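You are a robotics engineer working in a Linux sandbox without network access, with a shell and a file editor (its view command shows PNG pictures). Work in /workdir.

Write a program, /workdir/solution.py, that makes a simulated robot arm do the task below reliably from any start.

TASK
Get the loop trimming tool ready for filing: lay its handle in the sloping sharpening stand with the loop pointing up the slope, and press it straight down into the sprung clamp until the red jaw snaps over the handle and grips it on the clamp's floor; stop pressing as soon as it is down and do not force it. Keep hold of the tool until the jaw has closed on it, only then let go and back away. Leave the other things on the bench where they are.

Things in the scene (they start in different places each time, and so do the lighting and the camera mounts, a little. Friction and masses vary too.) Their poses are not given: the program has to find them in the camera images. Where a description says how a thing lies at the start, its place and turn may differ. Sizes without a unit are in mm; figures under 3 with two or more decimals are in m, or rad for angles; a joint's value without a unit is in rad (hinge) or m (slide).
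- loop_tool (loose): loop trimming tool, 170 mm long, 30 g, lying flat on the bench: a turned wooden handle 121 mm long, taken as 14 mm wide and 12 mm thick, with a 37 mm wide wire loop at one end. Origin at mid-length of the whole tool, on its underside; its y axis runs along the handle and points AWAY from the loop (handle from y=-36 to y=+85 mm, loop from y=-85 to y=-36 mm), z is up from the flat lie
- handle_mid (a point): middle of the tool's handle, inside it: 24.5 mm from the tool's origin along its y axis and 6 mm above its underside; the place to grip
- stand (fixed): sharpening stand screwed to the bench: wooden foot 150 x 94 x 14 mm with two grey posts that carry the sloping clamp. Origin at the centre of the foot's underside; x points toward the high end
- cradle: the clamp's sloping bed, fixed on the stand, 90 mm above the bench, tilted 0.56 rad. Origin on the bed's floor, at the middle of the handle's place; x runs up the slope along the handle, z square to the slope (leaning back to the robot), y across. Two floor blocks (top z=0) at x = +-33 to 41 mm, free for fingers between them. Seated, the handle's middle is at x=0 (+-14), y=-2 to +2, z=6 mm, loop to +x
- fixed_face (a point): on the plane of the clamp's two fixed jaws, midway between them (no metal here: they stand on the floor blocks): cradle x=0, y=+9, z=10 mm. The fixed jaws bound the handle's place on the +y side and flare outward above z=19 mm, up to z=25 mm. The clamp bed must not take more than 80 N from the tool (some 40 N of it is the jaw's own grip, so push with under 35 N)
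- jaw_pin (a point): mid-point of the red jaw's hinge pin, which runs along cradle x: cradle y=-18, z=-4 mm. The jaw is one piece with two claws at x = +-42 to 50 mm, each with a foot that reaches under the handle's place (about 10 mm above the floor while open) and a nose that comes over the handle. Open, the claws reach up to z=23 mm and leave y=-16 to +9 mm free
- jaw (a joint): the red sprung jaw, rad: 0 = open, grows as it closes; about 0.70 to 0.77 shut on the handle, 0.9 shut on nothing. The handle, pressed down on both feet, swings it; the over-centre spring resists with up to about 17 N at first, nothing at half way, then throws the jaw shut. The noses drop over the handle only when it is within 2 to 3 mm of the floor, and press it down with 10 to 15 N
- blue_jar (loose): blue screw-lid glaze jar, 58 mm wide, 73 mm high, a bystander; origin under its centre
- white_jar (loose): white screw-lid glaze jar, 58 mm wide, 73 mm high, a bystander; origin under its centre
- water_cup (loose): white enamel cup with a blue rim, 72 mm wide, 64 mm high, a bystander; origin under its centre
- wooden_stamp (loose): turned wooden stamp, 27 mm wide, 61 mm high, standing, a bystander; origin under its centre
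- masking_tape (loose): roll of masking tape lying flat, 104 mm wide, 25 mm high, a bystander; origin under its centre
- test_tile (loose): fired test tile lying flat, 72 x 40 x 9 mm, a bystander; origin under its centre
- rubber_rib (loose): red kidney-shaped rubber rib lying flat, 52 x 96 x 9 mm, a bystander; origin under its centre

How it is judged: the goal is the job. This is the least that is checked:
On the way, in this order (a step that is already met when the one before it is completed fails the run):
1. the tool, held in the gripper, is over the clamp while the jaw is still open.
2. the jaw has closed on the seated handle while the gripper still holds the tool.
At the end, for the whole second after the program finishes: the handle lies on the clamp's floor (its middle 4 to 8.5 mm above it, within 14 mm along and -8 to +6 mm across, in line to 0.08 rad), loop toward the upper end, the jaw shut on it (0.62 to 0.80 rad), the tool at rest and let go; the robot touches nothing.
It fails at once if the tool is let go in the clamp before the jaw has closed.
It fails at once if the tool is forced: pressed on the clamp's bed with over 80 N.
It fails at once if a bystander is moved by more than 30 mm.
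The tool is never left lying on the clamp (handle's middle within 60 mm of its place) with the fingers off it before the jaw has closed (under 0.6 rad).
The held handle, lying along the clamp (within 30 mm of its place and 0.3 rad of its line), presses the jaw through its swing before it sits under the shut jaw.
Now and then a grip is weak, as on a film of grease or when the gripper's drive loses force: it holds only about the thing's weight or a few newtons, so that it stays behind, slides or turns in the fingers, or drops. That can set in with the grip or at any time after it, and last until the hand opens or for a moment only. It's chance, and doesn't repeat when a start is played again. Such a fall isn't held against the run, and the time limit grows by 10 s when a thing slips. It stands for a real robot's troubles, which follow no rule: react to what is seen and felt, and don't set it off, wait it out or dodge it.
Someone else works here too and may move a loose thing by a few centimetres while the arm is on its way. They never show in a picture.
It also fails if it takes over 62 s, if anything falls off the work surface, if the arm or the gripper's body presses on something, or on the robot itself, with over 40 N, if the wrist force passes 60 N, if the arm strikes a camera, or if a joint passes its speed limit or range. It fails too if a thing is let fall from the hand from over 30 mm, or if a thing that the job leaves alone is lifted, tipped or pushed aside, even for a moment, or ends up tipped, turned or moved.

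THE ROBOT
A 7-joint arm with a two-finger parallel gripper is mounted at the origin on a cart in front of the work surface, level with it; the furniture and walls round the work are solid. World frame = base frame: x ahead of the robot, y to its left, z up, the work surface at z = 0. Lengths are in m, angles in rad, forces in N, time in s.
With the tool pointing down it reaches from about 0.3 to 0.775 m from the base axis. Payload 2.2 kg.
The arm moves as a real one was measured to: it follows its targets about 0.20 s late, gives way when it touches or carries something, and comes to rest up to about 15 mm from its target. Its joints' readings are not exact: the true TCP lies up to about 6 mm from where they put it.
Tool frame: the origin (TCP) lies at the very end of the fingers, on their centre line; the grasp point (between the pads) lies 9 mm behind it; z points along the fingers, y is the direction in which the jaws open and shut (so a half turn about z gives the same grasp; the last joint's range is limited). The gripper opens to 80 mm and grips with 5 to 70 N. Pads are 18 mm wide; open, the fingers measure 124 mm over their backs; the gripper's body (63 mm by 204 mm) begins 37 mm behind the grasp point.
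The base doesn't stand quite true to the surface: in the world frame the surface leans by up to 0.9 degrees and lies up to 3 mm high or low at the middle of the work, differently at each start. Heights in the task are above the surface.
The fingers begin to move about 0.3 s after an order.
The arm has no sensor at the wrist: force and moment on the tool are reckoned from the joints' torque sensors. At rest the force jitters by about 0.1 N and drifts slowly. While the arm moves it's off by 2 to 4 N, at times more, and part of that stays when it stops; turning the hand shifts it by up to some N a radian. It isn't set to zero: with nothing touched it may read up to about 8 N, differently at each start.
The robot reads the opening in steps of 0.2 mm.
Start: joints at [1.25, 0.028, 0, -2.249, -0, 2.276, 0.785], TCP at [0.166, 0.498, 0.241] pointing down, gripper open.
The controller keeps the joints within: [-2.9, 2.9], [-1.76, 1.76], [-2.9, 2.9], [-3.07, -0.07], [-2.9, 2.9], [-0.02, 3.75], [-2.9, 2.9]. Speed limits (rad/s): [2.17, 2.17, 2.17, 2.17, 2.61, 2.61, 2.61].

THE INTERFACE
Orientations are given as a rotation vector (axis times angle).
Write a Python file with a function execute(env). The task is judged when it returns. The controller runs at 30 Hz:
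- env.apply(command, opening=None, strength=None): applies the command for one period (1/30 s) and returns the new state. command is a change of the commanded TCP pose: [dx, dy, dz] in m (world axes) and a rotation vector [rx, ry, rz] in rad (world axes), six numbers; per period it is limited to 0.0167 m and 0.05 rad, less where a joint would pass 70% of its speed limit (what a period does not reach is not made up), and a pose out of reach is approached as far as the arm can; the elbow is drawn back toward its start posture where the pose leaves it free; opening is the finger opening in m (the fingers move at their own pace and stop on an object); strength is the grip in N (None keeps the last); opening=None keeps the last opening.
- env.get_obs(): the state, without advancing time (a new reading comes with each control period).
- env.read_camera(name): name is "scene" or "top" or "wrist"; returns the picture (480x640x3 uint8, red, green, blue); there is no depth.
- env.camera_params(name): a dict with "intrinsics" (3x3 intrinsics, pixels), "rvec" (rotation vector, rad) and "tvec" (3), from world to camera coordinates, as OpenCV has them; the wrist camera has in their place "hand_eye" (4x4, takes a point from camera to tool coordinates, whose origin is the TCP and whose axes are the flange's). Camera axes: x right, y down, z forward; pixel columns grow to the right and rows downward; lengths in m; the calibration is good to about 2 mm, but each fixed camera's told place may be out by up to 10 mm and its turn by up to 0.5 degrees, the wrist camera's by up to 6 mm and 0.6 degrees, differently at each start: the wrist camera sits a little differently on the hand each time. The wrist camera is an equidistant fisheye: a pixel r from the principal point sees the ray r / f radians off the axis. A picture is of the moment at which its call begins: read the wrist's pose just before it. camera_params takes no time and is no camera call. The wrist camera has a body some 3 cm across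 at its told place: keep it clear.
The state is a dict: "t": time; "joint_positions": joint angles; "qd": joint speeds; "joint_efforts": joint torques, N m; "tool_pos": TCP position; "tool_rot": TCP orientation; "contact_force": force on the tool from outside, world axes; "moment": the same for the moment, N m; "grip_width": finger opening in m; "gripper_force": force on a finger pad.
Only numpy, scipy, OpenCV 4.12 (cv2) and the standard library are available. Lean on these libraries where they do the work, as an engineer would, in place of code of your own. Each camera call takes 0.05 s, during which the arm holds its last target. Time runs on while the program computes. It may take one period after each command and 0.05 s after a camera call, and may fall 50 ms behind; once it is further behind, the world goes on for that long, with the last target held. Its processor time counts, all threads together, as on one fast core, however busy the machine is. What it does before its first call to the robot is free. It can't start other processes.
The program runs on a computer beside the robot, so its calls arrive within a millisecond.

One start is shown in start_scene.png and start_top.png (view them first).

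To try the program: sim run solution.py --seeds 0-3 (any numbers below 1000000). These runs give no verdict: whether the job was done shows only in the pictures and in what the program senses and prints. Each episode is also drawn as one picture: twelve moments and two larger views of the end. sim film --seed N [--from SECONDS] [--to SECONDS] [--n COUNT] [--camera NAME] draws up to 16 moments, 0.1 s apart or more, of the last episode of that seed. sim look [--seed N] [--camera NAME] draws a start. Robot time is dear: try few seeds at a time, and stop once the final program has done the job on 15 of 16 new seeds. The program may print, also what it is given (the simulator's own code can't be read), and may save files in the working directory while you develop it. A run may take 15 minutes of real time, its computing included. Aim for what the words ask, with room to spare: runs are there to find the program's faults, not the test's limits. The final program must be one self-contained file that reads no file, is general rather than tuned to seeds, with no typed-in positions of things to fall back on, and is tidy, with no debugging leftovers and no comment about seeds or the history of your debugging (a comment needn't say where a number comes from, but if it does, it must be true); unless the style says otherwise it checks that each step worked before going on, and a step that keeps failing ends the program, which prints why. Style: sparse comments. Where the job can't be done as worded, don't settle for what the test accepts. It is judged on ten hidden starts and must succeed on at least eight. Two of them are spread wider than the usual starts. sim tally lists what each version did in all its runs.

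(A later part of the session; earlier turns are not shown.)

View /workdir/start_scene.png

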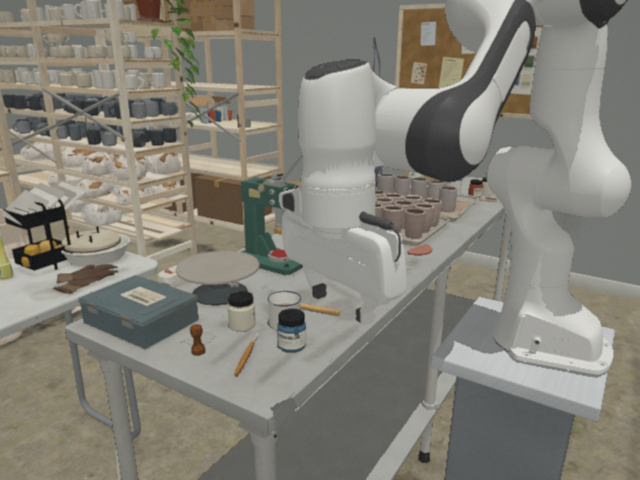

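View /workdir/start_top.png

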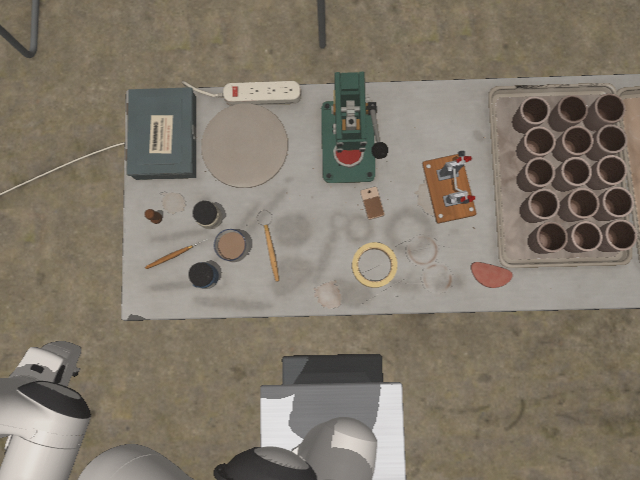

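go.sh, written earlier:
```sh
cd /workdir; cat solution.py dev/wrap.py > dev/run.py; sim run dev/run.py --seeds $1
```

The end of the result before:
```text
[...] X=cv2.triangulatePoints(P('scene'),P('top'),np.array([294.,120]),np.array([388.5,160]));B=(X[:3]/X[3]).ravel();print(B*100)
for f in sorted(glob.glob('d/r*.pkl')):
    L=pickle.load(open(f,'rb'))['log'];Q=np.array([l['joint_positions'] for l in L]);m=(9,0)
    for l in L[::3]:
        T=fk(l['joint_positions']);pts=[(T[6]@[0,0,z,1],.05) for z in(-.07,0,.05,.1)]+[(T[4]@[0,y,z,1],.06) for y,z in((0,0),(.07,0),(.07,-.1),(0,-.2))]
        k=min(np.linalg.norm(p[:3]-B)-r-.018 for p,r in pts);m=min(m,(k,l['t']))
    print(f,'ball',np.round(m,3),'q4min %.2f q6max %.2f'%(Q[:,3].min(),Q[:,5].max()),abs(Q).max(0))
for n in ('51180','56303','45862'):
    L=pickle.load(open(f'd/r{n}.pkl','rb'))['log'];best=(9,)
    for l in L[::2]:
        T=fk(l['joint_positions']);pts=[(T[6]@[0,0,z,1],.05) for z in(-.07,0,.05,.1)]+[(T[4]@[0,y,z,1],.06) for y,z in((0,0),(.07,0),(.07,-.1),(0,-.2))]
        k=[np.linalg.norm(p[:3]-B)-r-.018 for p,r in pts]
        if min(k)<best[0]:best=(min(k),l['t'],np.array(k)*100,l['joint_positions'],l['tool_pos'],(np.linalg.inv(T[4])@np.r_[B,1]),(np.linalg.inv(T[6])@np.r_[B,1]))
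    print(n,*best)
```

```bash
cd /workdir && sed -n 755,840p solution.py; cat dev/wrap.py dev/hook.py
```

```bash
cd /workdir && bash dev/go.sh 4,77,47 | cut -c1-260
```

```text
                turn = wrap(self.tool[2] - place[2])
                self.top_turn = turn if abs(turn) < 0.08 else 0.0
                error = self.tool[:2] - place[:2]
                if np.linalg.norm(error) < 0.02:
                    self.top_error = error
                return
        raise Failure("the loop tool is not to be seen lying free on the bench")

    def map_obstacles(self):
        """Merge the last wrist view with the top view, turned and shifted to agree with it."""
        x, y = self.tool[:2]
        turn = Rotation.from_rotvec((0, 0, self.top_turn)).as_matrix()[:2, :2]

        def from_top(xy):
            return (xy + self.top_error - self.view_place) @ turn.T + self.view_place

        def top_rounds():
            return [(*from_top(old[:2]), *old[2:]) for old in self.top_rounds]

        seen, errors = [], []
        for new in find_rounds(self.view, (x - 0.18, x + 0.18), (y - 0.24, y + 0.24), False):
            rim = np.c_[new[:2] + new[2] * AROUND.T, np.full(AROUND.shape[1], new[3])]
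            gaps = [np.subtract(new[:2], old[:2]) for old in top_rounds() if old[2:] == new[2:]]
            gap = min(gaps, key=np.linalg.norm, default=np.ones(2))
            if self.view.shows(rim) and np.linalg.norm(gap) < 0.06:
                seen.append(new)
                if np.linalg.norm(gap + self.top_error) < 0.03:
                    errors.append(gap)
        if errors:
            self.top_error = self.top_error + np.median(errors, axis=0)
        print('   obst', np.round(seen, 3).tolist(), np.round(errors, 4).tolist(), self.top_error, self.top_turn)
        unseen = [old for old in top_rounds()
                  if all(np.hypot(old[0] - new[0], old[1] - new[1]) > 0.015 for new in seen)]
        return Obstacles({z: from_top(xy) for z, xy in self.top_points.items()}, seen + unseen)

    def sweep(self, start, travel):
        """Push the tool sideways, away from the tall things beside it."""
        arm = self.arm
        arm.opening = SWEEP_OPEN

        def above(z, lean):
            return np.r_[start[:2], self.bench_z + z, start[3], lean * start[4]]

        arm.move(above(0.12, 0.2), above(0.08, 0.5))
        arm.settle(0.003, 0.8)
        arm.move(above(start[2] + 0.02, 1), speed=0.07, slack=0)
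        arm.settle(0.002, 0.5)
        offset = track_handle(self.look_at_bench(), self.tool)
        print('   sweep track', offset)
        if offset is not None and abs(offset[1]) < 0.008:
            arm.touch_down()
            arm.pose[2] += -0.001 if start[2] > 2 * HANDLE_Z else 0.004
            arm.move(arm.pose + np.r_[travel, 0, 0, 0], speed=0.08, slack=0.002)
            arm.hold(0.2)
            self.tool = self.tool + np.r_[travel, 0]
            arm.move(arm.pose + np.r_[-0.004 * travel / np.linalg.norm(travel), 0.03, 0, 0], speed=0.1)

    def approach(self):
        """Bring the open fingers just above the handle, making room first if need be."""
        arm = self.arm
        for _ in range(5):
            self.obstacles = self.map_obstacles()
            situation = self.tool, self.obstacles, self.camera_place, grasp_options(self.stand)
            clearance, grasp = plan_grasp(*situation)
            sweep = clearance < CLEARANCE and plan_sweep(*situation)
            print(round(arm.obs['t'], 1), 'plan', self.tool, round(clearance, 4), grasp, sweep)
            if sweep and sweep[0] > clearance:
                self.sweep(*sweep[1:])
            elif clearance < LEAST_CLEARANCE:
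                raise Failure("there is no room to reach the tool without touching something else")
            else:
                arm.opening = grasp.opening
                hover = grasp.pose(self.tool, self.bench_z + HOVER_Z)
                if arm.pose[2] > 0.1:
                    arm.move(grasp.pose(self.tool, 0.11), hover)
                else:
                    arm.move(np.r_[arm.pose[:2], hover[2], arm.pose[3:]], hover, speed=0.06, slack=0.002)
                arm.settle(0.004, 0.5)
                if self.confirm_tool(0.007):
                    arm.move(grasp.pose(self.tool, self.bench_z + 0.026), speed=0.06, slack=0)
                    arm.settle(0.002, 0.5)
                    if self.confirm_tool(0.005):
                        return
            self.find_again()
        raise Failure("the tool could not be approached")


import pickle as _pk, os as _os
_execute=execute
class _Env:
    def __init__(s,e): s.e=e;s.shots=[];s.log=[];s.closes=0;s.last=1
    def __getattr__(s,n): return getattr(s.e,n)
    def read_camera(s,n):
        o=s.e.get_obs();I=s.e.read_camera(n);s.shots.append((n,o,I));return I
    def apply(s,c,opening=None,strength=None):
        #HOOK
        if s.log and 61.5<s.log[-1]['t'] and not hasattr(s,'x'): s.x=1;_save(s)
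        o=s.e.apply(c,opening=opening,strength=strength);s.log.append(o);return o
def execute(env):
    np.set_printoptions(precision=4,suppress=True,linewidth=170,legacy='1.25')
    e=_Env(env)
    try:_execute(e)
    finally:
        _save(e)
def _save(e):
        env=e.e
        p={n:env.camera_params(n) for n in('top','wrist')};name='%d'%(p['top']['tvec'][0]*1e7%100000)
        print('log',name,p['wrist']['hand_eye'][:3,3])
        _pk.dump(dict(shots=e.shots,log=e.log,p=p),open(f'/workdir/d/r{name}.pkl','wb'))
_J={}
_init=Job.__init__
def _i(s,e): _J['j']=s;_init(s,e)
Job.__init__=_i
def _hook(s,opening,strength):
    j=_J['j'];t=s.log[-1]['t'] if s.log else 0
    if 't0' not in _J and opening==0 and j.arm.width>.009:
        if MODE in('grease','clamp') and j.cradle is not None and j.depth()<.017 and j.arm.pose[4]>.4:_J['t0']=t
        if MODE=='carry' and j.arm.position[1]<-.02 and j.arm.position[2]>.1:_J['t0']=t
        if 't0' in _J: print('INJECT',t)
    if 't0' in _J and 'over' not in _J:
        if MODE=='grease':
            if opening>0:_J['over']=1
            return opening,5.,True
        if t-_J['t0']<.3:return .02,strength,False
    return opening,strength,False
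```

```text
seed 4: ran (23.17 s, 0.12 s of it while the program computed)
  peaks (forces smoothed over 0.04 s; joint_speed as a share of its limit): {'wrist_N': 19.91, 'joint_speed': 0.7}
  printed:
       handeye [-1.  -0.6 -4.4]
       spot [(0.36, array([ 0.4515,  0.0463, -0.4043]), 0.1375), (-0.08, array([0.4626, 0.0416, 2.7373]), 0.1375)]
       bench est 0.006044255714091183
       spot [(0.34, array([ 0.4511,  0.0465, -0.4041]), 0.1346), (-0.04, array([0.4621, 0.0418, 2.7375]), 0.1346)]
       obst [] [] [0.0167 0.0025] 0.057184374290979
    3.0 plan [ 0.4511  0.0465 -0.4041] 0.0359 Grasp(shift=0, lean=0.25, skew=0.0) False
       track [-0.0035 -0.0026  0.0036]
       track [-0.0005  0.0001 -0.    ]
    8.0 grip 0.006019843804366322 0.013888000000000001 60.636060461984016 [ 0.0725 -0.0006  0.0121  0.0098]
       held [ 0.     -0.0128  0.1302  0.0208] 59.99885559082031
       fit [0.2273 0.2383 0.2331] [ -1.8355  -0.9389  10.4771 -33.3922 -12.8168   0.885 ]
    13.4 cradle [ 0.6249 -0.2116  0.09  ] (array([ 0.6266, -0.2157,  0.1004]), array([-0.1889, -0.5724, -0.0397]))
       held [ 0.     -0.0079  0.1094 -0.066 ] 59.99829411506653
       refine [ 2.8459 -0.7647] [-0.3  0.2  0.2  0.  -0.2 -0.2  0.2  0.3 -0.3]
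    19.2 pressed peak 18.20126579075887 jaw 0.7250000000000001 contact [ 0.0134  5.0815  0.0002 -0.0006] stop [0.006  6.4303 0.0014 0.0014] y range -0.0012046255782138943 0.0016449018371338525 now [0.0003 0.001  0.0026] 9.547748059703862
    final jaw 0.7250000000000001 (0.0020000000000000018, 0.0009679802955665035)
    Done: the jaw is shut on the handle.
    log 51180 [ 0.0815 -0.0141 -0.0921]
seed 77: ran (24.47 s, 0.12 s of it while the program computed)
  peaks (forces smoothed over 0.04 s; joint_speed as a share of its limit): {'wrist_N': 22.02, 'joint_speed': 0.7}
  printed:
       handeye [1.7 2.  1.3]
       spot [(0.33, array([ 0.4138,  0.1202, -0.3546]), 0.1348), (-0.07, array([0.4251, 0.116 , 2.787 ]), 0.1348)]
       bench est 0.00014058071332609864
       spot [(0.32, array([ 0.414 ,  0.1201, -0.3546]), 0.1344), (-0.05, array([0.4252, 0.1159, 2.787 ]), 0.1344)]
       obst [[0.41, 0.232, 0.029, 0.073], [0.356, 0.326, 0.036, 0.064]] [[-0.0005, -0.0029], [-0.0008, -0.0028]] [ 0.0013 -0.0081] 0.03948955545244992
    2.9 plan [ 0.414   0.1201 -0.3546] 0.0224 Grasp(shift=0.008, lean=0.25, skew=-0.6) False
       track [-0.0035 -0.0021  0.0017]
       track [-0.0005 -0.0003  0.0006]
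    7.9 grip -0.00048166776315696977 0.013888000000000001 60.31306486664107 [ 0.064  -0.0002  0.012   0.0099]
       held [ 0.      0.0624 -0.1354 -0.059 ] 59.96001183986664
       fit [0.8692 0.1684 0.1868] [ -0.1124   0.8023   4.7462 -38.7816 -16.2412   2.7615]
    13.2 cradle [ 0.6051 -0.2264  0.09  ] (array([ 0.605 , -0.2286,  0.0947]), array([-0.0491, -0.5757, -0.0463]))
       held [ 0.     -0.0571 -0.2708 -0.2569] 59.96030151844025
       refine [ 2.4826 -1.4   ] [-0.3 -0.1  0.1  0.  -0.1  0.2  0.2 -0.  -0.5]
    20.5 pressed peak 21.15691554071157 jaw 0.7250000000000001 contact [ 0.0142  4.711   0.0086 -0.0001] stop [0.005  3.6444 0.0089 0.0017] y range -0.0009981406254454261 0.0019422773972935237 now [0.0087 0.0008 0.0036] 3.1922628942915923
    final jaw 0.6250000000000001 (0.0010000000000000009, -0.0016780645161290312)
    Done: the jaw is shut on the handle.
    log 88824 [ 0.0815 -0.0141 -0.0921]
seed 47: ran (29.47 s, 0.11 s of it while the program computed)
  peaks (forces smoothed over 0.04 s; joint_speed as a share of its limit): {'wrist_N': 19.5, 'joint_speed': 0.72}
  printed:
       handeye [-2.   1.  -3.7]
       spot [(0.35, array([ 0.5122,  0.0643, -0.1799]), 0.1355), (-0.04, array([0.524 , 0.0622, 2.9617]), 0.1355)]
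       bench est 0.0017074970687974268
       spot [(0.37, array([ 0.512 ,  0.0644, -0.18  ]), 0.1343), (-0.04, array([0.5238, 0.0623, 2.9616]), 0.1343)]
       obst [[0.56, 0.262, 0.029, 0.073], [0.444, 0.234, 0.036, 0.064]] [[-0.0032, -0.0066], [0.0018, -0.0076]] [-0.0018 -0.013 ] 0.04118956005293972
    2.7 plan [ 0.512   0.0644 -0.18  ] 0.0326 Grasp(shift=0, lean=0.25, skew=0.0) False
       track [-0.0025  0.0001  0.0029]
       track [-0.0005  0.0004 -0.0005]
    7.5 grip 0.0011638792281753844 0.013888000000000001 60.073740303487284 [ 0.0703 -0.0002  0.0123  0.0098]
    At 7.6 s the grip has gone weak.
       obst [[0.561, 0.261, 0.029, 0.073], [0.443, 0.237, 0.036, 0.064]] [[-0.0019, -0.0011], [0.0011, 0.0019]] [-0.0022 -0.0127] 0.04118956005293972
    8.4 plan [ 0.5089  0.0648 -0.1771] 0.0327 Grasp(shift=0, lean=0.25, skew=0.0) False
       track [ 0.0015 -0.0005  0.0003]
       track [-0.0005  0.0004 -0.0007]
    13.2 grip 0.0012901385550547692 0.013888000000000001 60.00956224821607 [ 0.0693 -0.0002  0.0122  0.0098]
       held [ 0.     -0.008   0.0781  0.0069] 59.99497890472412
       fit [0.702  0.2038 0.2948] [ -0.5074   0.9065   5.7382 -35.4362 -23.7667  -0.1061]
    18.1 cradle [ 0.5847 -0.2145  0.09  ] (array([ 0.5847, -0.2101,  0.0957]), array([-0.2333, -0.5834, -0.0425]))
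       held [ 0.     -0.0028 -0.0469 -0.0243] 59.994685649871826
       refine [2.9695 0.5176] [-0.5 -0.   0.2  0.2  0.1 -0.2  0.1  0.1 -0.5]
    25.5 pressed peak 19.37445911958146 jaw 0.7500000000000001 contact [ 0.0142  7.686   0.0077 -0.0012] stop [0.0052 4.1427 0.0063 0.0014] y range -0.0017016355013025342 0.0015124944037015475 now [0.0052 0.001  0.0038] 3.7233725200186516
    final jaw 0.7000000000000001 (0.003500000000000003, 0.0001653803748621839)
    Done: the jaw is shut on the handle.
    log 96751 [ 0.0815 -0.0141 -0.0921]
seed 4 drawn, picture: /workdir/pics/film_29_4.png
seed 47 drawn, picture: /workdir/pics/film_29_47.png
seed 77 drawn, picture: /workdir/pics/film_29_77.png
3 run
```

```bash
cd /workdir && python3 dev/fk.py | grep -E "^d/r(51180|88824|96751)"; bash dev/go.sh 44,34,11 | grep -v -e "  fit" -e spot -e track -e handeye -e "bench est" -e obst| cut -c1-260
```

View /workdir/pics/film_29_77.png

```text
d/r51180.pkl ball [ 0.1  21.65] q4min -2.90 q6max 3.66 [2.39 0.7  2.74 2.9  1.04 3.66 2.  ]
d/r88824.pkl ball [ 0.09 22.45] q4min -2.86 q6max 3.60 [2.01 0.84 2.42 2.86 1.09 3.6  2.82]
d/r96751.pkl ball [ 0.12 15.64] q4min -2.75 q6max 3.76 [2.42 0.64 2.77 2.75 0.44 3.76 1.56]
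seed 44: ran (22.32 s, 0.1 s of it while the program computed)
  peaks (forces smoothed over 0.04 s; joint_speed as a share of its limit): {'wrist_N': 28.52, 'joint_speed': 0.68}
  printed:
    2.4 plan [0.4855 0.1071 0.3578] 0.0232 Grasp(shift=-0.008, lean=0, skew=0.3) False
    7.8 grip -0.00025631591760721245 0.013888000000000001 59.916497468948364 [ 0.0777 -0.0003  0.0126  0.01  ]
       held [ 0.25    0.0413 -0.0938 -0.1979] 59.91268336772919
    12.2 cradle [ 0.4568 -0.1876  0.09  ] (array([ 0.445 , -0.1912,  0.0887]), array([ 0.2294, -0.5489, -0.0497]))
       held [ 0.      0.0201 -0.2083 -0.1076] 59.91294085979462
       refine [4.5326 0.3216] [-0.6  0.2  0.4  0.1 -0.3 -0.1  0.1  0.2 -0.3]
    18.4 pressed peak 21.36211326927727 jaw 0.775 contact [ 0.0128  4.505  -0.0052 -0.0005] stop [ 0.0055  5.3529 -0.0048  0.0017] y range -0.0011787721075210422 0.0016689659806990442 now [-0.005  -0.0001  0.0022] 1.6617171280616727
    final jaw 0.675 (0.0, -6.561679790025324e-06)
    Done: the jaw is shut on the handle.
    log 5985 [ 0.0815 -0.0141 -0.0921]
seed 34: ran (31.61 s, 0.09 s of it while the program computed)
  peaks (forces smoothed over 0.04 s; joint_speed as a share of its limit): {'wrist_N': 21.49, 'joint_speed': 0.65}
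  printed:
    2.4 plan [0.4412 0.1204 0.2522] 0.0128 Grasp(shift=-0.008, lean=0, skew=0.3) False
    8.0 grip -0.000521482665462673 0.013888000000000001 59.99834418296814 [ 0.0777 -0.0003  0.0128  0.01  ]
       held [-0.25    0.0074  0.1406  0.1285] 59.99800086021423
    At 9.1 s the grip has gone weak.
    11.4 plan [0.4378 0.1209 0.5528] 0.0144 Grasp(shift=-0.008, lean=0, skew=0.0) False
    16.3 grip -0.00040681608458722866 0.013888000000000001 59.99637722969055 [ 0.0785 -0.0002  0.0129  0.0102]
       held [ 0.     -0.0125  0.1198  0.0104] 59.99645233154297
    20.9 cradle [ 0.4426 -0.1959  0.09  ] (array([ 0.4376, -0.2011,  0.0892]), array([ 0.1464, -0.5596, -0.0572]))
       held [ 0.25    0.0156 -0.0521 -0.1875] 59.996713399887085
       refine [ 4.3741 -0.1781] [-0.3  0.2  0.2 -0.1 -0.3 -0.1  0.3  0.3 -0.5]
    27.6 pressed peak 22.83967160569552 jaw 0.775 contact [ 0.0123 10.0976 -0.0052  0.0004] stop [ 0.0051  4.2378 -0.0056  0.001 ] y range -0.0018972634927739707 0.000966856507886138 now [-0.0064  0.0016  0.0019] 3.3970673895478587
    final jaw 0.7000000000000001 (-0.0010000000000000009, -0.0002748618784530378)
    Done: the jaw is shut on the handle.
    log 56135 [ 0.0815 -0.0141 -0.0921]
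seed 11: ran (22.99 s, 0.11 s of it while the program computed)
  peaks (forces smoothed over 0.04 s; joint_speed as a share of its limit): {'wrist_N': 25.94, 'joint_speed': 0.66}
  printed:
    2.8 plan [ 0.4731  0.0993 -0.289 ] 0.0256 Grasp(shift=0, lean=0, skew=0.44999999999999996) False
    8.4 grip -0.0013572403233431882 0.013888000000000001 59.995930194854736 [ 0.0727 -0.0001  0.0128  0.0103]
       held [ 0.      0.008  -0.0052  0.0035] 59.99510943889618
    13.3 cradle [ 0.4664 -0.248   0.09  ] (array([ 0.4641, -0.2556,  0.0915]), array([ 0.0398, -0.57  , -0.0686]))
       held [ 0.     -0.1693 -0.0677 -0.1597] 59.9949449300766
       refine [ 3.7887 -0.0137] [-0.3  0.2  0.1 -0.1 -0.3 -0.1  0.4  0.3 -0.6]
    19.1 pressed peak 18.65241188467219 jaw 0.775 contact [0.013  6.3609 0.0006 0.0003] stop [0.0056 2.3893 0.0004 0.0011] y range -0.0021848890112883823 0.0011468247499199502 now [-0.0003  0.002   0.0025] 4.597969224455211
    final jaw 0.7000000000000001 (-0.0010000000000000009, -0.0002226775956284144)
    Done: the jaw is shut on the handle.
    log 33121 [ 0.0815 -0.0141 -0.0921]
seed 11 drawn, picture: /workdir/pics/film_32_11.png
seed 34 drawn, picture: /workdir/pics/film_32_34.png
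seed 44 drawn, picture: /workdir/pics/film_32_44.png
3 run
```

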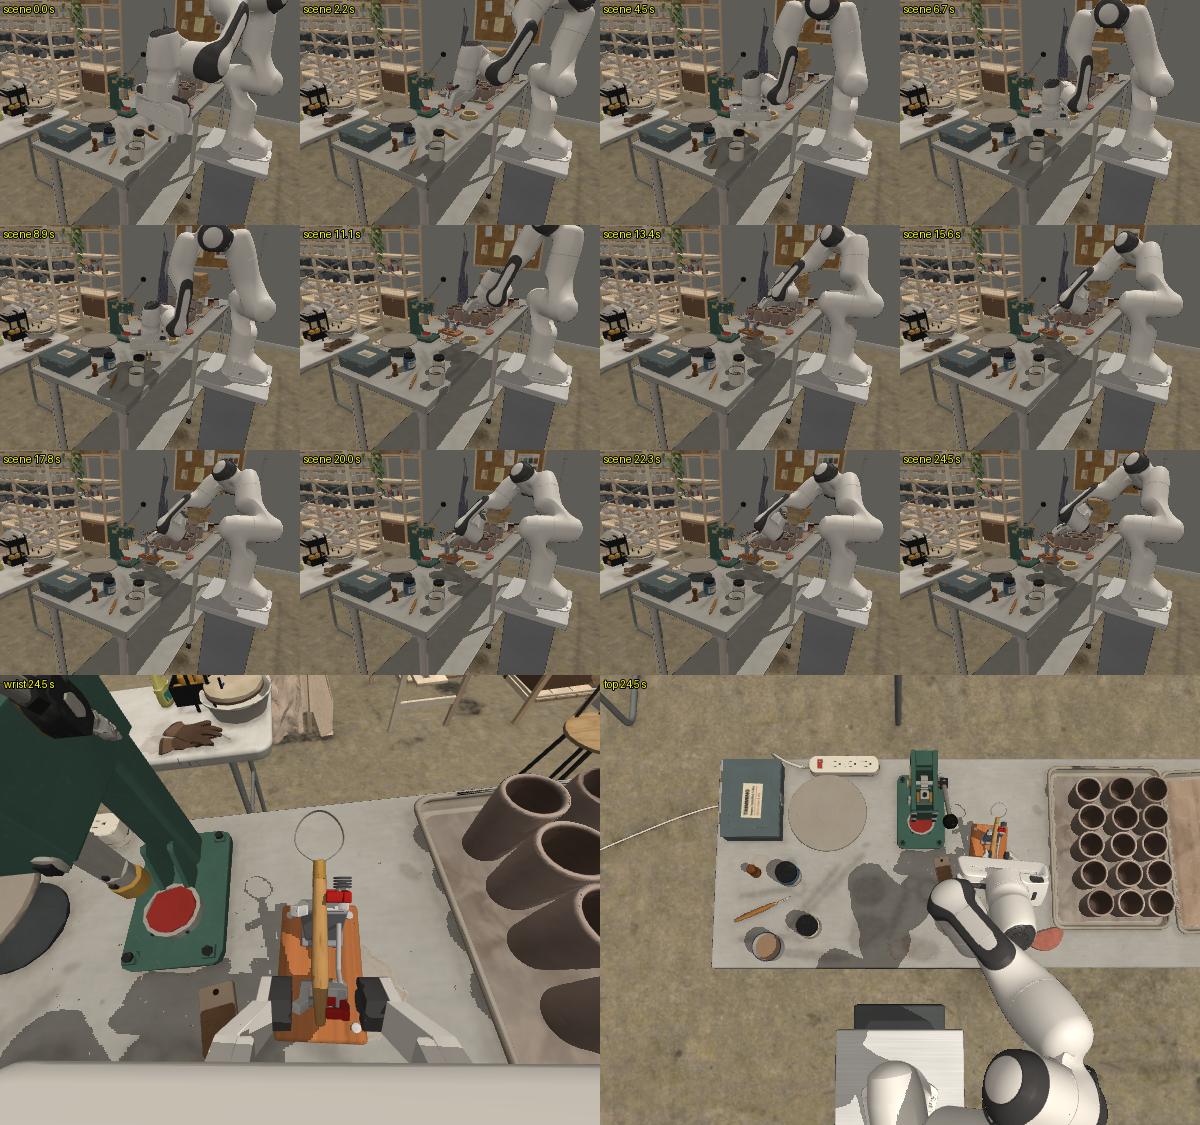

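```bash
cd /workdir && cat > dev/q.py <<'E'
import pickle,sys,numpy as np
from scipy.spatial.transform import Rotation as R
np.set_printoptions(precision=2,suppress=True,linewidth=170)
for n in sys.argv[1:]:
    L=pickle.load(open(f'd/r{n}.pkl','rb'))['log'];print(n)
    for l in L[::20]:
        y,p,r=R.from_rotvec(l['tool_rot']).as_euler('ZYX')
        print('%.1f'%l['t'],np.array(l['joint_positions']),np.array(l['tool_pos']),'%.2f %.2f'%(y,-p))
E
python3 dev/q.py 96751 88824; python3 dev/fk.py | grep ^d/ | awk '{print}' | tail -60
python3 - <<'E'
import pickle,cv2,numpy as np
o=[]
for n in('88824','96751','33121'):
    s=pickle.load(open(f'/workdir/d/r{n}.pkl','rb'))['shots'][-1][2]
    o.append(cv2.resize(s[170:400,270:420],None,fx=3,fy=3,interpolation=cv2.INTER_CUBIC))
cv2.imwrite('/workdir/m.png',np.hstack(o)[...,::-1])
E
```

View /workdir/m.png

```text
96751
0.2 [ 1.25  0.03  0.   -2.25  0.    2.28  0.79] [0.17 0.5  0.24] 1.25 -0.00
0.9 [ 1.24  0.03 -0.01 -2.26  0.    2.28  0.79] [0.17 0.49 0.24] 1.22 -0.01
1.6 [ 1.03 -0.15 -0.14 -2.57 -0.07  2.5   1.02] [0.29 0.35 0.21] 0.72 0.08
2.2 [ 0.48 -0.19 -0.23 -2.74 -0.38  2.79  1.44] [0.42 0.12 0.19] -0.07 0.26
3.1 [ 0.35 -0.1  -0.19 -2.69 -0.44  2.84  1.56] [0.45 0.08 0.18] -0.22 0.29
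3.7 [ 0.29  0.34 -0.18 -2.51 -0.27  3.07  1.37] [0.5  0.06 0.07] -0.18 0.24
4.4 [ 0.29  0.4  -0.18 -2.47 -0.25  3.11  1.35] [0.51 0.06 0.05] -0.19 0.25
5.1 [ 0.3   0.46 -0.18 -2.47 -0.22  3.16  1.33] [0.51 0.07 0.03] -0.18 0.25
5.8 [ 0.3   0.48 -0.18 -2.46 -0.18  3.17  1.3 ] [0.51 0.07 0.03] -0.18 0.25
6.5 [ 0.31  0.53 -0.18 -2.44 -0.15  3.2   1.28] [0.51 0.07 0.01] -0.18 0.25
7.2 [ 0.32  0.56 -0.18 -2.43 -0.12  3.22  1.26] [0.51 0.06 0.  ] -0.18 0.25
7.9 [ 0.32  0.56 -0.18 -2.43 -0.1   3.22  1.24] [0.51 0.06 0.  ] -0.18 0.25
8.5 [ 0.32  0.56 -0.18 -2.43 -0.09  3.22  1.23] [0.51 0.06 0.  ] -0.18 0.25
9.2 [ 0.35  0.48 -0.21 -2.44 -0.08  3.16  1.22] [0.52 0.07 0.03] -0.17 0.27
9.9 [ 0.37  0.4  -0.23 -2.5  -0.08  3.12  1.22] [0.51 0.07 0.05] -0.18 0.25
10.6 [ 0.36  0.41 -0.21 -2.5  -0.08  3.12  1.21] [0.5  0.06 0.04] -0.17 0.24
11.3 [ 0.33  0.47 -0.19 -2.46 -0.07  3.16  1.21] [0.51 0.06 0.03] -0.18 0.24
12.0 [ 0.33  0.51 -0.18 -2.45 -0.06  3.19  1.2 ] [0.51 0.06 0.02] -0.18 0.25
12.6 [ 0.32  0.56 -0.17 -2.43 -0.05  3.22  1.2 ] [0.51 0.06 0.  ] -0.18 0.25
13.4 [ 0.32  0.56 -0.17 -2.43 -0.05  3.22  1.19] [0.51 0.06 0.  ] -0.18 0.25
14.0 [ 0.32  0.54 -0.17 -2.43 -0.04  3.21  1.19] [0.52 0.07 0.01] -0.18 0.26
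14.7 [ 0.4   0.43 -0.23 -2.52 -0.04  3.15  1.19] [0.49 0.07 0.04] -0.16 0.24
15.4 [ 0.52  0.02 -0.53 -2.64 -0.25  2.93  1.2 ] [ 0.48 -0.    0.16] -0.20 0.28
16.1 [ 0.67 -0.02 -0.97 -2.73  0.01  3.21  0.74] [ 0.47 -0.15  0.18] -0.28 0.48
16.7 [ 1.6  -0.04 -1.96 -2.7   0.07  3.22  0.63] [ 0.47 -0.18  0.18] -0.28 0.50
17.4 [ 1.99 -0.26 -2.53 -2.51 -0.06  3.22  0.55] [ 0.49 -0.26  0.16] -0.29 0.51
18.1 [ 2.1  -0.31 -2.62 -2.48 -0.04  3.28  0.52] [ 0.51 -0.27  0.15] -0.28 0.55
18.8 [ 2.17 -0.44 -2.55 -2.52  0.08  3.66  0.4 ] [ 0.54 -0.21  0.15] -0.22 0.79
19.5 [ 2.36 -0.52 -2.72 -2.45  0.03  3.73  0.47] [ 0.57 -0.21  0.13] -0.20 0.82
20.2 [ 2.36 -0.52 -2.72 -2.44  0.02  3.74  0.5 ] [ 0.57 -0.21  0.14] -0.23 0.83
20.8 [ 2.36 -0.53 -2.72 -2.44  0.02  3.74  0.5 ] [ 0.57 -0.21  0.13] -0.23 0.83
21.5 [ 2.37 -0.53 -2.72 -2.43  0.02  3.74  0.5 ] [ 0.57 -0.21  0.13] -0.23 0.83
22.2 [ 2.38 -0.55 -2.73 -2.41  0.02  3.74  0.5 ] [ 0.58 -0.21  0.13] -0.24 0.83
22.8 [ 2.4  -0.59 -2.75 -2.38  0.02  3.74  0.5 ] [ 0.58 -0.21  0.12] -0.24 0.83
23.5 [ 2.41 -0.6  -2.77 -2.36  0.02  3.74  0.5 ] [ 0.59 -0.21  0.11] -0.24 0.83
24.2 [ 2.42 -0.61 -2.77 -2.36  0.02  3.74  0.5 ] [ 0.59 -0.21  0.11] -0.24 0.83
24.8 [ 2.42 -0.61 -2.77 -2.35  0.01  3.75  0.5 ] [ 0.59 -0.21  0.11] -0.23 0.83
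25.5 [ 2.42 -0.64 -2.77 -2.34  0.01  3.76  0.49] [ 0.59 -0.21  0.1 ] -0.23 0.84
26.2 [ 2.42 -0.64 -2.77 -2.34  0.01  3.76  0.49] [ 0.59 -0.21  0.1 ] -0.23 0.84
26.9 [ 2.41 -0.64 -2.77 -2.34  0.01  3.76  0.49] [ 0.59 -0.21  0.1 ] -0.24 0.83
27.6 [ 2.34 -0.53 -2.7  -2.44  0.01  3.75  0.49] [ 0.57 -0.21  0.14] -0.22 0.84
88824
0.2 [ 1.25  0.03  0.   -2.25  0.    2.28  0.79] [0.17 0.5  0.24] 1.25 -0.00
0.9 [ 1.24  0.03 -0.   -2.25  0.    2.28  0.8 ] [0.17 0.49 0.24] 1.23 -0.01
1.6 [ 1.13 -0.11 -0.06 -2.5  -0.04  2.44  1.09] [0.23 0.41 0.22] 0.80 0.06
2.2 [ 0.67 -0.3  -0.07 -2.83 -0.36  2.66  1.75] [0.33 0.22 0.19] -0.04 0.22
3.1 [ 0.42 -0.3  -0.01 -2.86 -0.53  2.7   2.06] [0.36 0.15 0.18] -0.39 0.29
3.7 [ 0.31 -0.14  0.01 -2.74 -0.53  2.68  2.38] [0.4  0.12 0.16] -0.81 0.27
4.4 [ 0.31  0.26 -0.06 -2.6  -0.8   2.84  2.76] [0.41 0.11 0.05] -0.95 0.24
5.1 [ 0.37  0.28 -0.12 -2.57 -0.8   2.86  2.77] [0.42 0.12 0.05] -0.95 0.25
5.8 [ 0.47  0.36 -0.22 -2.56 -0.83  2.93  2.81] [0.42 0.12 0.02] -0.95 0.25
6.5 [ 0.53  0.39 -0.29 -2.56 -0.83  2.97  2.82] [0.42 0.12 0.02] -0.95 0.25
7.2 [ 0.61  0.46 -0.35 -2.54 -0.78  3.02  2.82] [ 0.42  0.12 -0.  ] -0.96 0.25
7.8 [ 0.65  0.46 -0.38 -2.54 -0.72  3.02  2.79] [ 0.42  0.12 -0.  ] -0.98 0.25
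8.6 [ 0.67  0.46 -0.39 -2.55 -0.67  3.03  2.72] [0.42 0.12 0.  ] -0.95 0.25
9.3 [ 0.68  0.33 -0.4  -2.6  -0.63  2.96  2.66] [0.42 0.12 0.04] -0.95 0.25
9.9 [ 0.62 -0.08 -0.38 -2.71 -0.61  2.65  2.52] [0.4  0.09 0.14] -0.95 0.26
10.6 [ 0.2  -0.16 -0.68 -2.8  -1.08  3.11  1.74] [ 0.42 -0.12  0.18] -0.39 0.46
11.3 [ 0.98 -0.13 -1.52 -2.76 -0.5   3.25  0.91] [ 0.44 -0.18  0.18] -0.18 0.52
11.9 [ 1.62 -0.28 -2.19 -2.53 -0.32  3.19  0.61] [ 0.49 -0.25  0.18] -0.15 0.54
12.6 [ 1.83 -0.41 -2.4  -2.36 -0.32  3.15  0.57] [ 0.53 -0.28  0.16] -0.15 0.54
13.3 [ 1.84 -0.5  -2.42 -2.29 -0.32  3.14  0.49] [ 0.55 -0.3   0.15] -0.11 0.56
14.0 [ 1.94 -0.6  -2.4  -2.37 -0.22  3.49  0.36] [ 0.58 -0.23  0.15] -0.05 0.79
14.7 [ 1.95 -0.68 -2.35 -2.33 -0.    3.54  0.13] [ 0.59 -0.23  0.13] -0.04 0.81
15.4 [ 1.94 -0.69 -2.33 -2.34  0.03  3.57  0.1 ] [ 0.59 -0.23  0.14] -0.05 0.83
16.0 [ 1.94 -0.7  -2.33 -2.34  0.04  3.57  0.09] [ 0.59 -0.23  0.13] -0.05 0.83
16.7 [ 1.94 -0.7  -2.33 -2.33  0.06  3.57  0.06] [ 0.59 -0.23  0.13] -0.05 0.83
17.4 [ 1.96 -0.73 -2.32 -2.31  0.09  3.57  0.03] [ 0.6  -0.23  0.13] -0.05 0.83
18.0 [ 1.98 -0.77 -2.34 -2.27  0.11  3.58  0.  ] [ 0.6  -0.23  0.12] -0.05 0.82
18.7 [ 2.   -0.78 -2.36 -2.26  0.11  3.6  -0.  ] [ 0.61 -0.23  0.11] -0.04 0.83
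19.4 [ 2.   -0.78 -2.36 -2.26  0.11  3.6  -0.01] [ 0.61 -0.23  0.11] -0.04 0.83
20.0 [ 2.01 -0.8  -2.35 -2.25  0.13  3.59 -0.03] [ 0.61 -0.23  0.11] -0.05 0.83
20.8 [ 1.99 -0.82 -2.33 -2.23  0.17  3.58 -0.08] [ 0.61 -0.23  0.1 ] -0.06 0.82
21.4 [ 1.98 -0.83 -2.31 -2.23  0.21  3.58 -0.12] [ 0.61 -0.23  0.1 ] -0.06 0.82
22.1 [ 1.97 -0.84 -2.29 -2.23  0.24  3.58 -0.16] [ 0.61 -0.23  0.1 ] -0.07 0.82
22.8 [ 1.78 -0.73 -2.12 -2.36  0.28  3.55 -0.17] [ 0.58 -0.23  0.16] -0.08 0.84
d/r10056.pkl ball [ 0.07 39.92] q4min -2.94 q6max 3.02 [1.25 0.46 0.41 2.94 1.53 3.02 1.17]
d/r2341.pkl ball [ 0.11 10.38] q4min -2.77 q6max 3.41 [1.76 0.55 2.18 2.77 0.46 3.41 1.63]
d/r23872.pkl ball [ 0.05 11.26] q4min -2.66 q6max 3.04 [1.25 0.52 0.35 2.66 1.46 3.04 1.53]
d/r31394.pkl ball [0.13 9.77] q4min -3.04 q6max 2.99 [1.25 0.76 1.07 3.04 0.58 2.99 2.02]
d/r32670.pkl ball [ 0.04 19.58] q4min -2.77 q6max 3.03 [1.25 0.52 0.83 2.77 1.25 3.03 1.37]
d/r33121.pkl ball [ 0.12 10.79] q4min -2.82 q6max 3.34 [1.63 0.57 2.17 2.82 0.54 3.34 1.86]
d/r39004.pkl ball [ 0.16 16.81] q4min -2.86 q6max 3.24 [1.43 0.79 2.01 2.86 0.43 3.24 1.78]
d/r45862.pkl ball [ 0.01 12.56] q4min -2.74 q6max 2.98 [1.25 0.63 0.56 2.74 1.6  2.98 1.75]
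d/r51180.pkl ball [ 0.1  21.65] q4min -2.90 q6max 3.66 [2.39 0.7  2.74 2.9  1.04 3.66 2.  ]
d/r52054.pkl ball [ 0.1  16.62] q4min -2.74 q6max 3.02 [1.25 0.57 0.31 2.74 1.38 3.02 1.33]
d/r56135.pkl ball [ 0.16 18.68] q4min -2.96 q6max 3.40 [1.51 0.57 2.03 2.96 0.41 3.4  1.07]
d/r56303.pkl ball [ 0.01 14.88] q4min -2.88 q6max 3.24 [1.25 0.56 0.56 2.88 1.35 3.24 1.01]
d/r5985.pkl ball [ 0.11 18.38] q4min -2.82 q6max 3.03 [1.25 0.5  1.1  2.82 1.7  3.03 1.44]
d/r74742.pkl ball [ 0.04 12.5 ] q4min -2.75 q6max 3.63 [1.58 0.76 2.13 2.75 1.1  3.63 1.77]
d/r84231.pkl ball [ 0.13 10.39] q4min -2.89 q6max 3.18 [1.25 0.46 0.52 2.89 1.51 3.18 1.44]
d/r86308.pkl ball [ 0.12 37.56] q4min -2.94 q6max 3.26 [2.06 0.84 2.55 2.94 0.32 3.26 0.99]
d/r88294.pkl ball [ 0.08 38.62] q4min -2.63 q6max 3.00 [1.25 0.55 0.4  2.63 1.36 3.   1.43]
d/r88824.pkl ball [ 0.09 22.45] q4min -2.86 q6max 3.60 [2.01 0.84 2.42 2.86 1.09 3.6  2.82]
d/r96461.pkl ball [ 0.11 23.52] q4min -2.80 q6max 3.47 [1.84 0.55 2.19 2.8  1.55 3.47 1.95]
d/r96751.pkl ball [ 0.12 15.64] q4min -2.75 q6max 3.76 [2.42 0.64 2.77 2.75 0.44 3.76 1.56]
```

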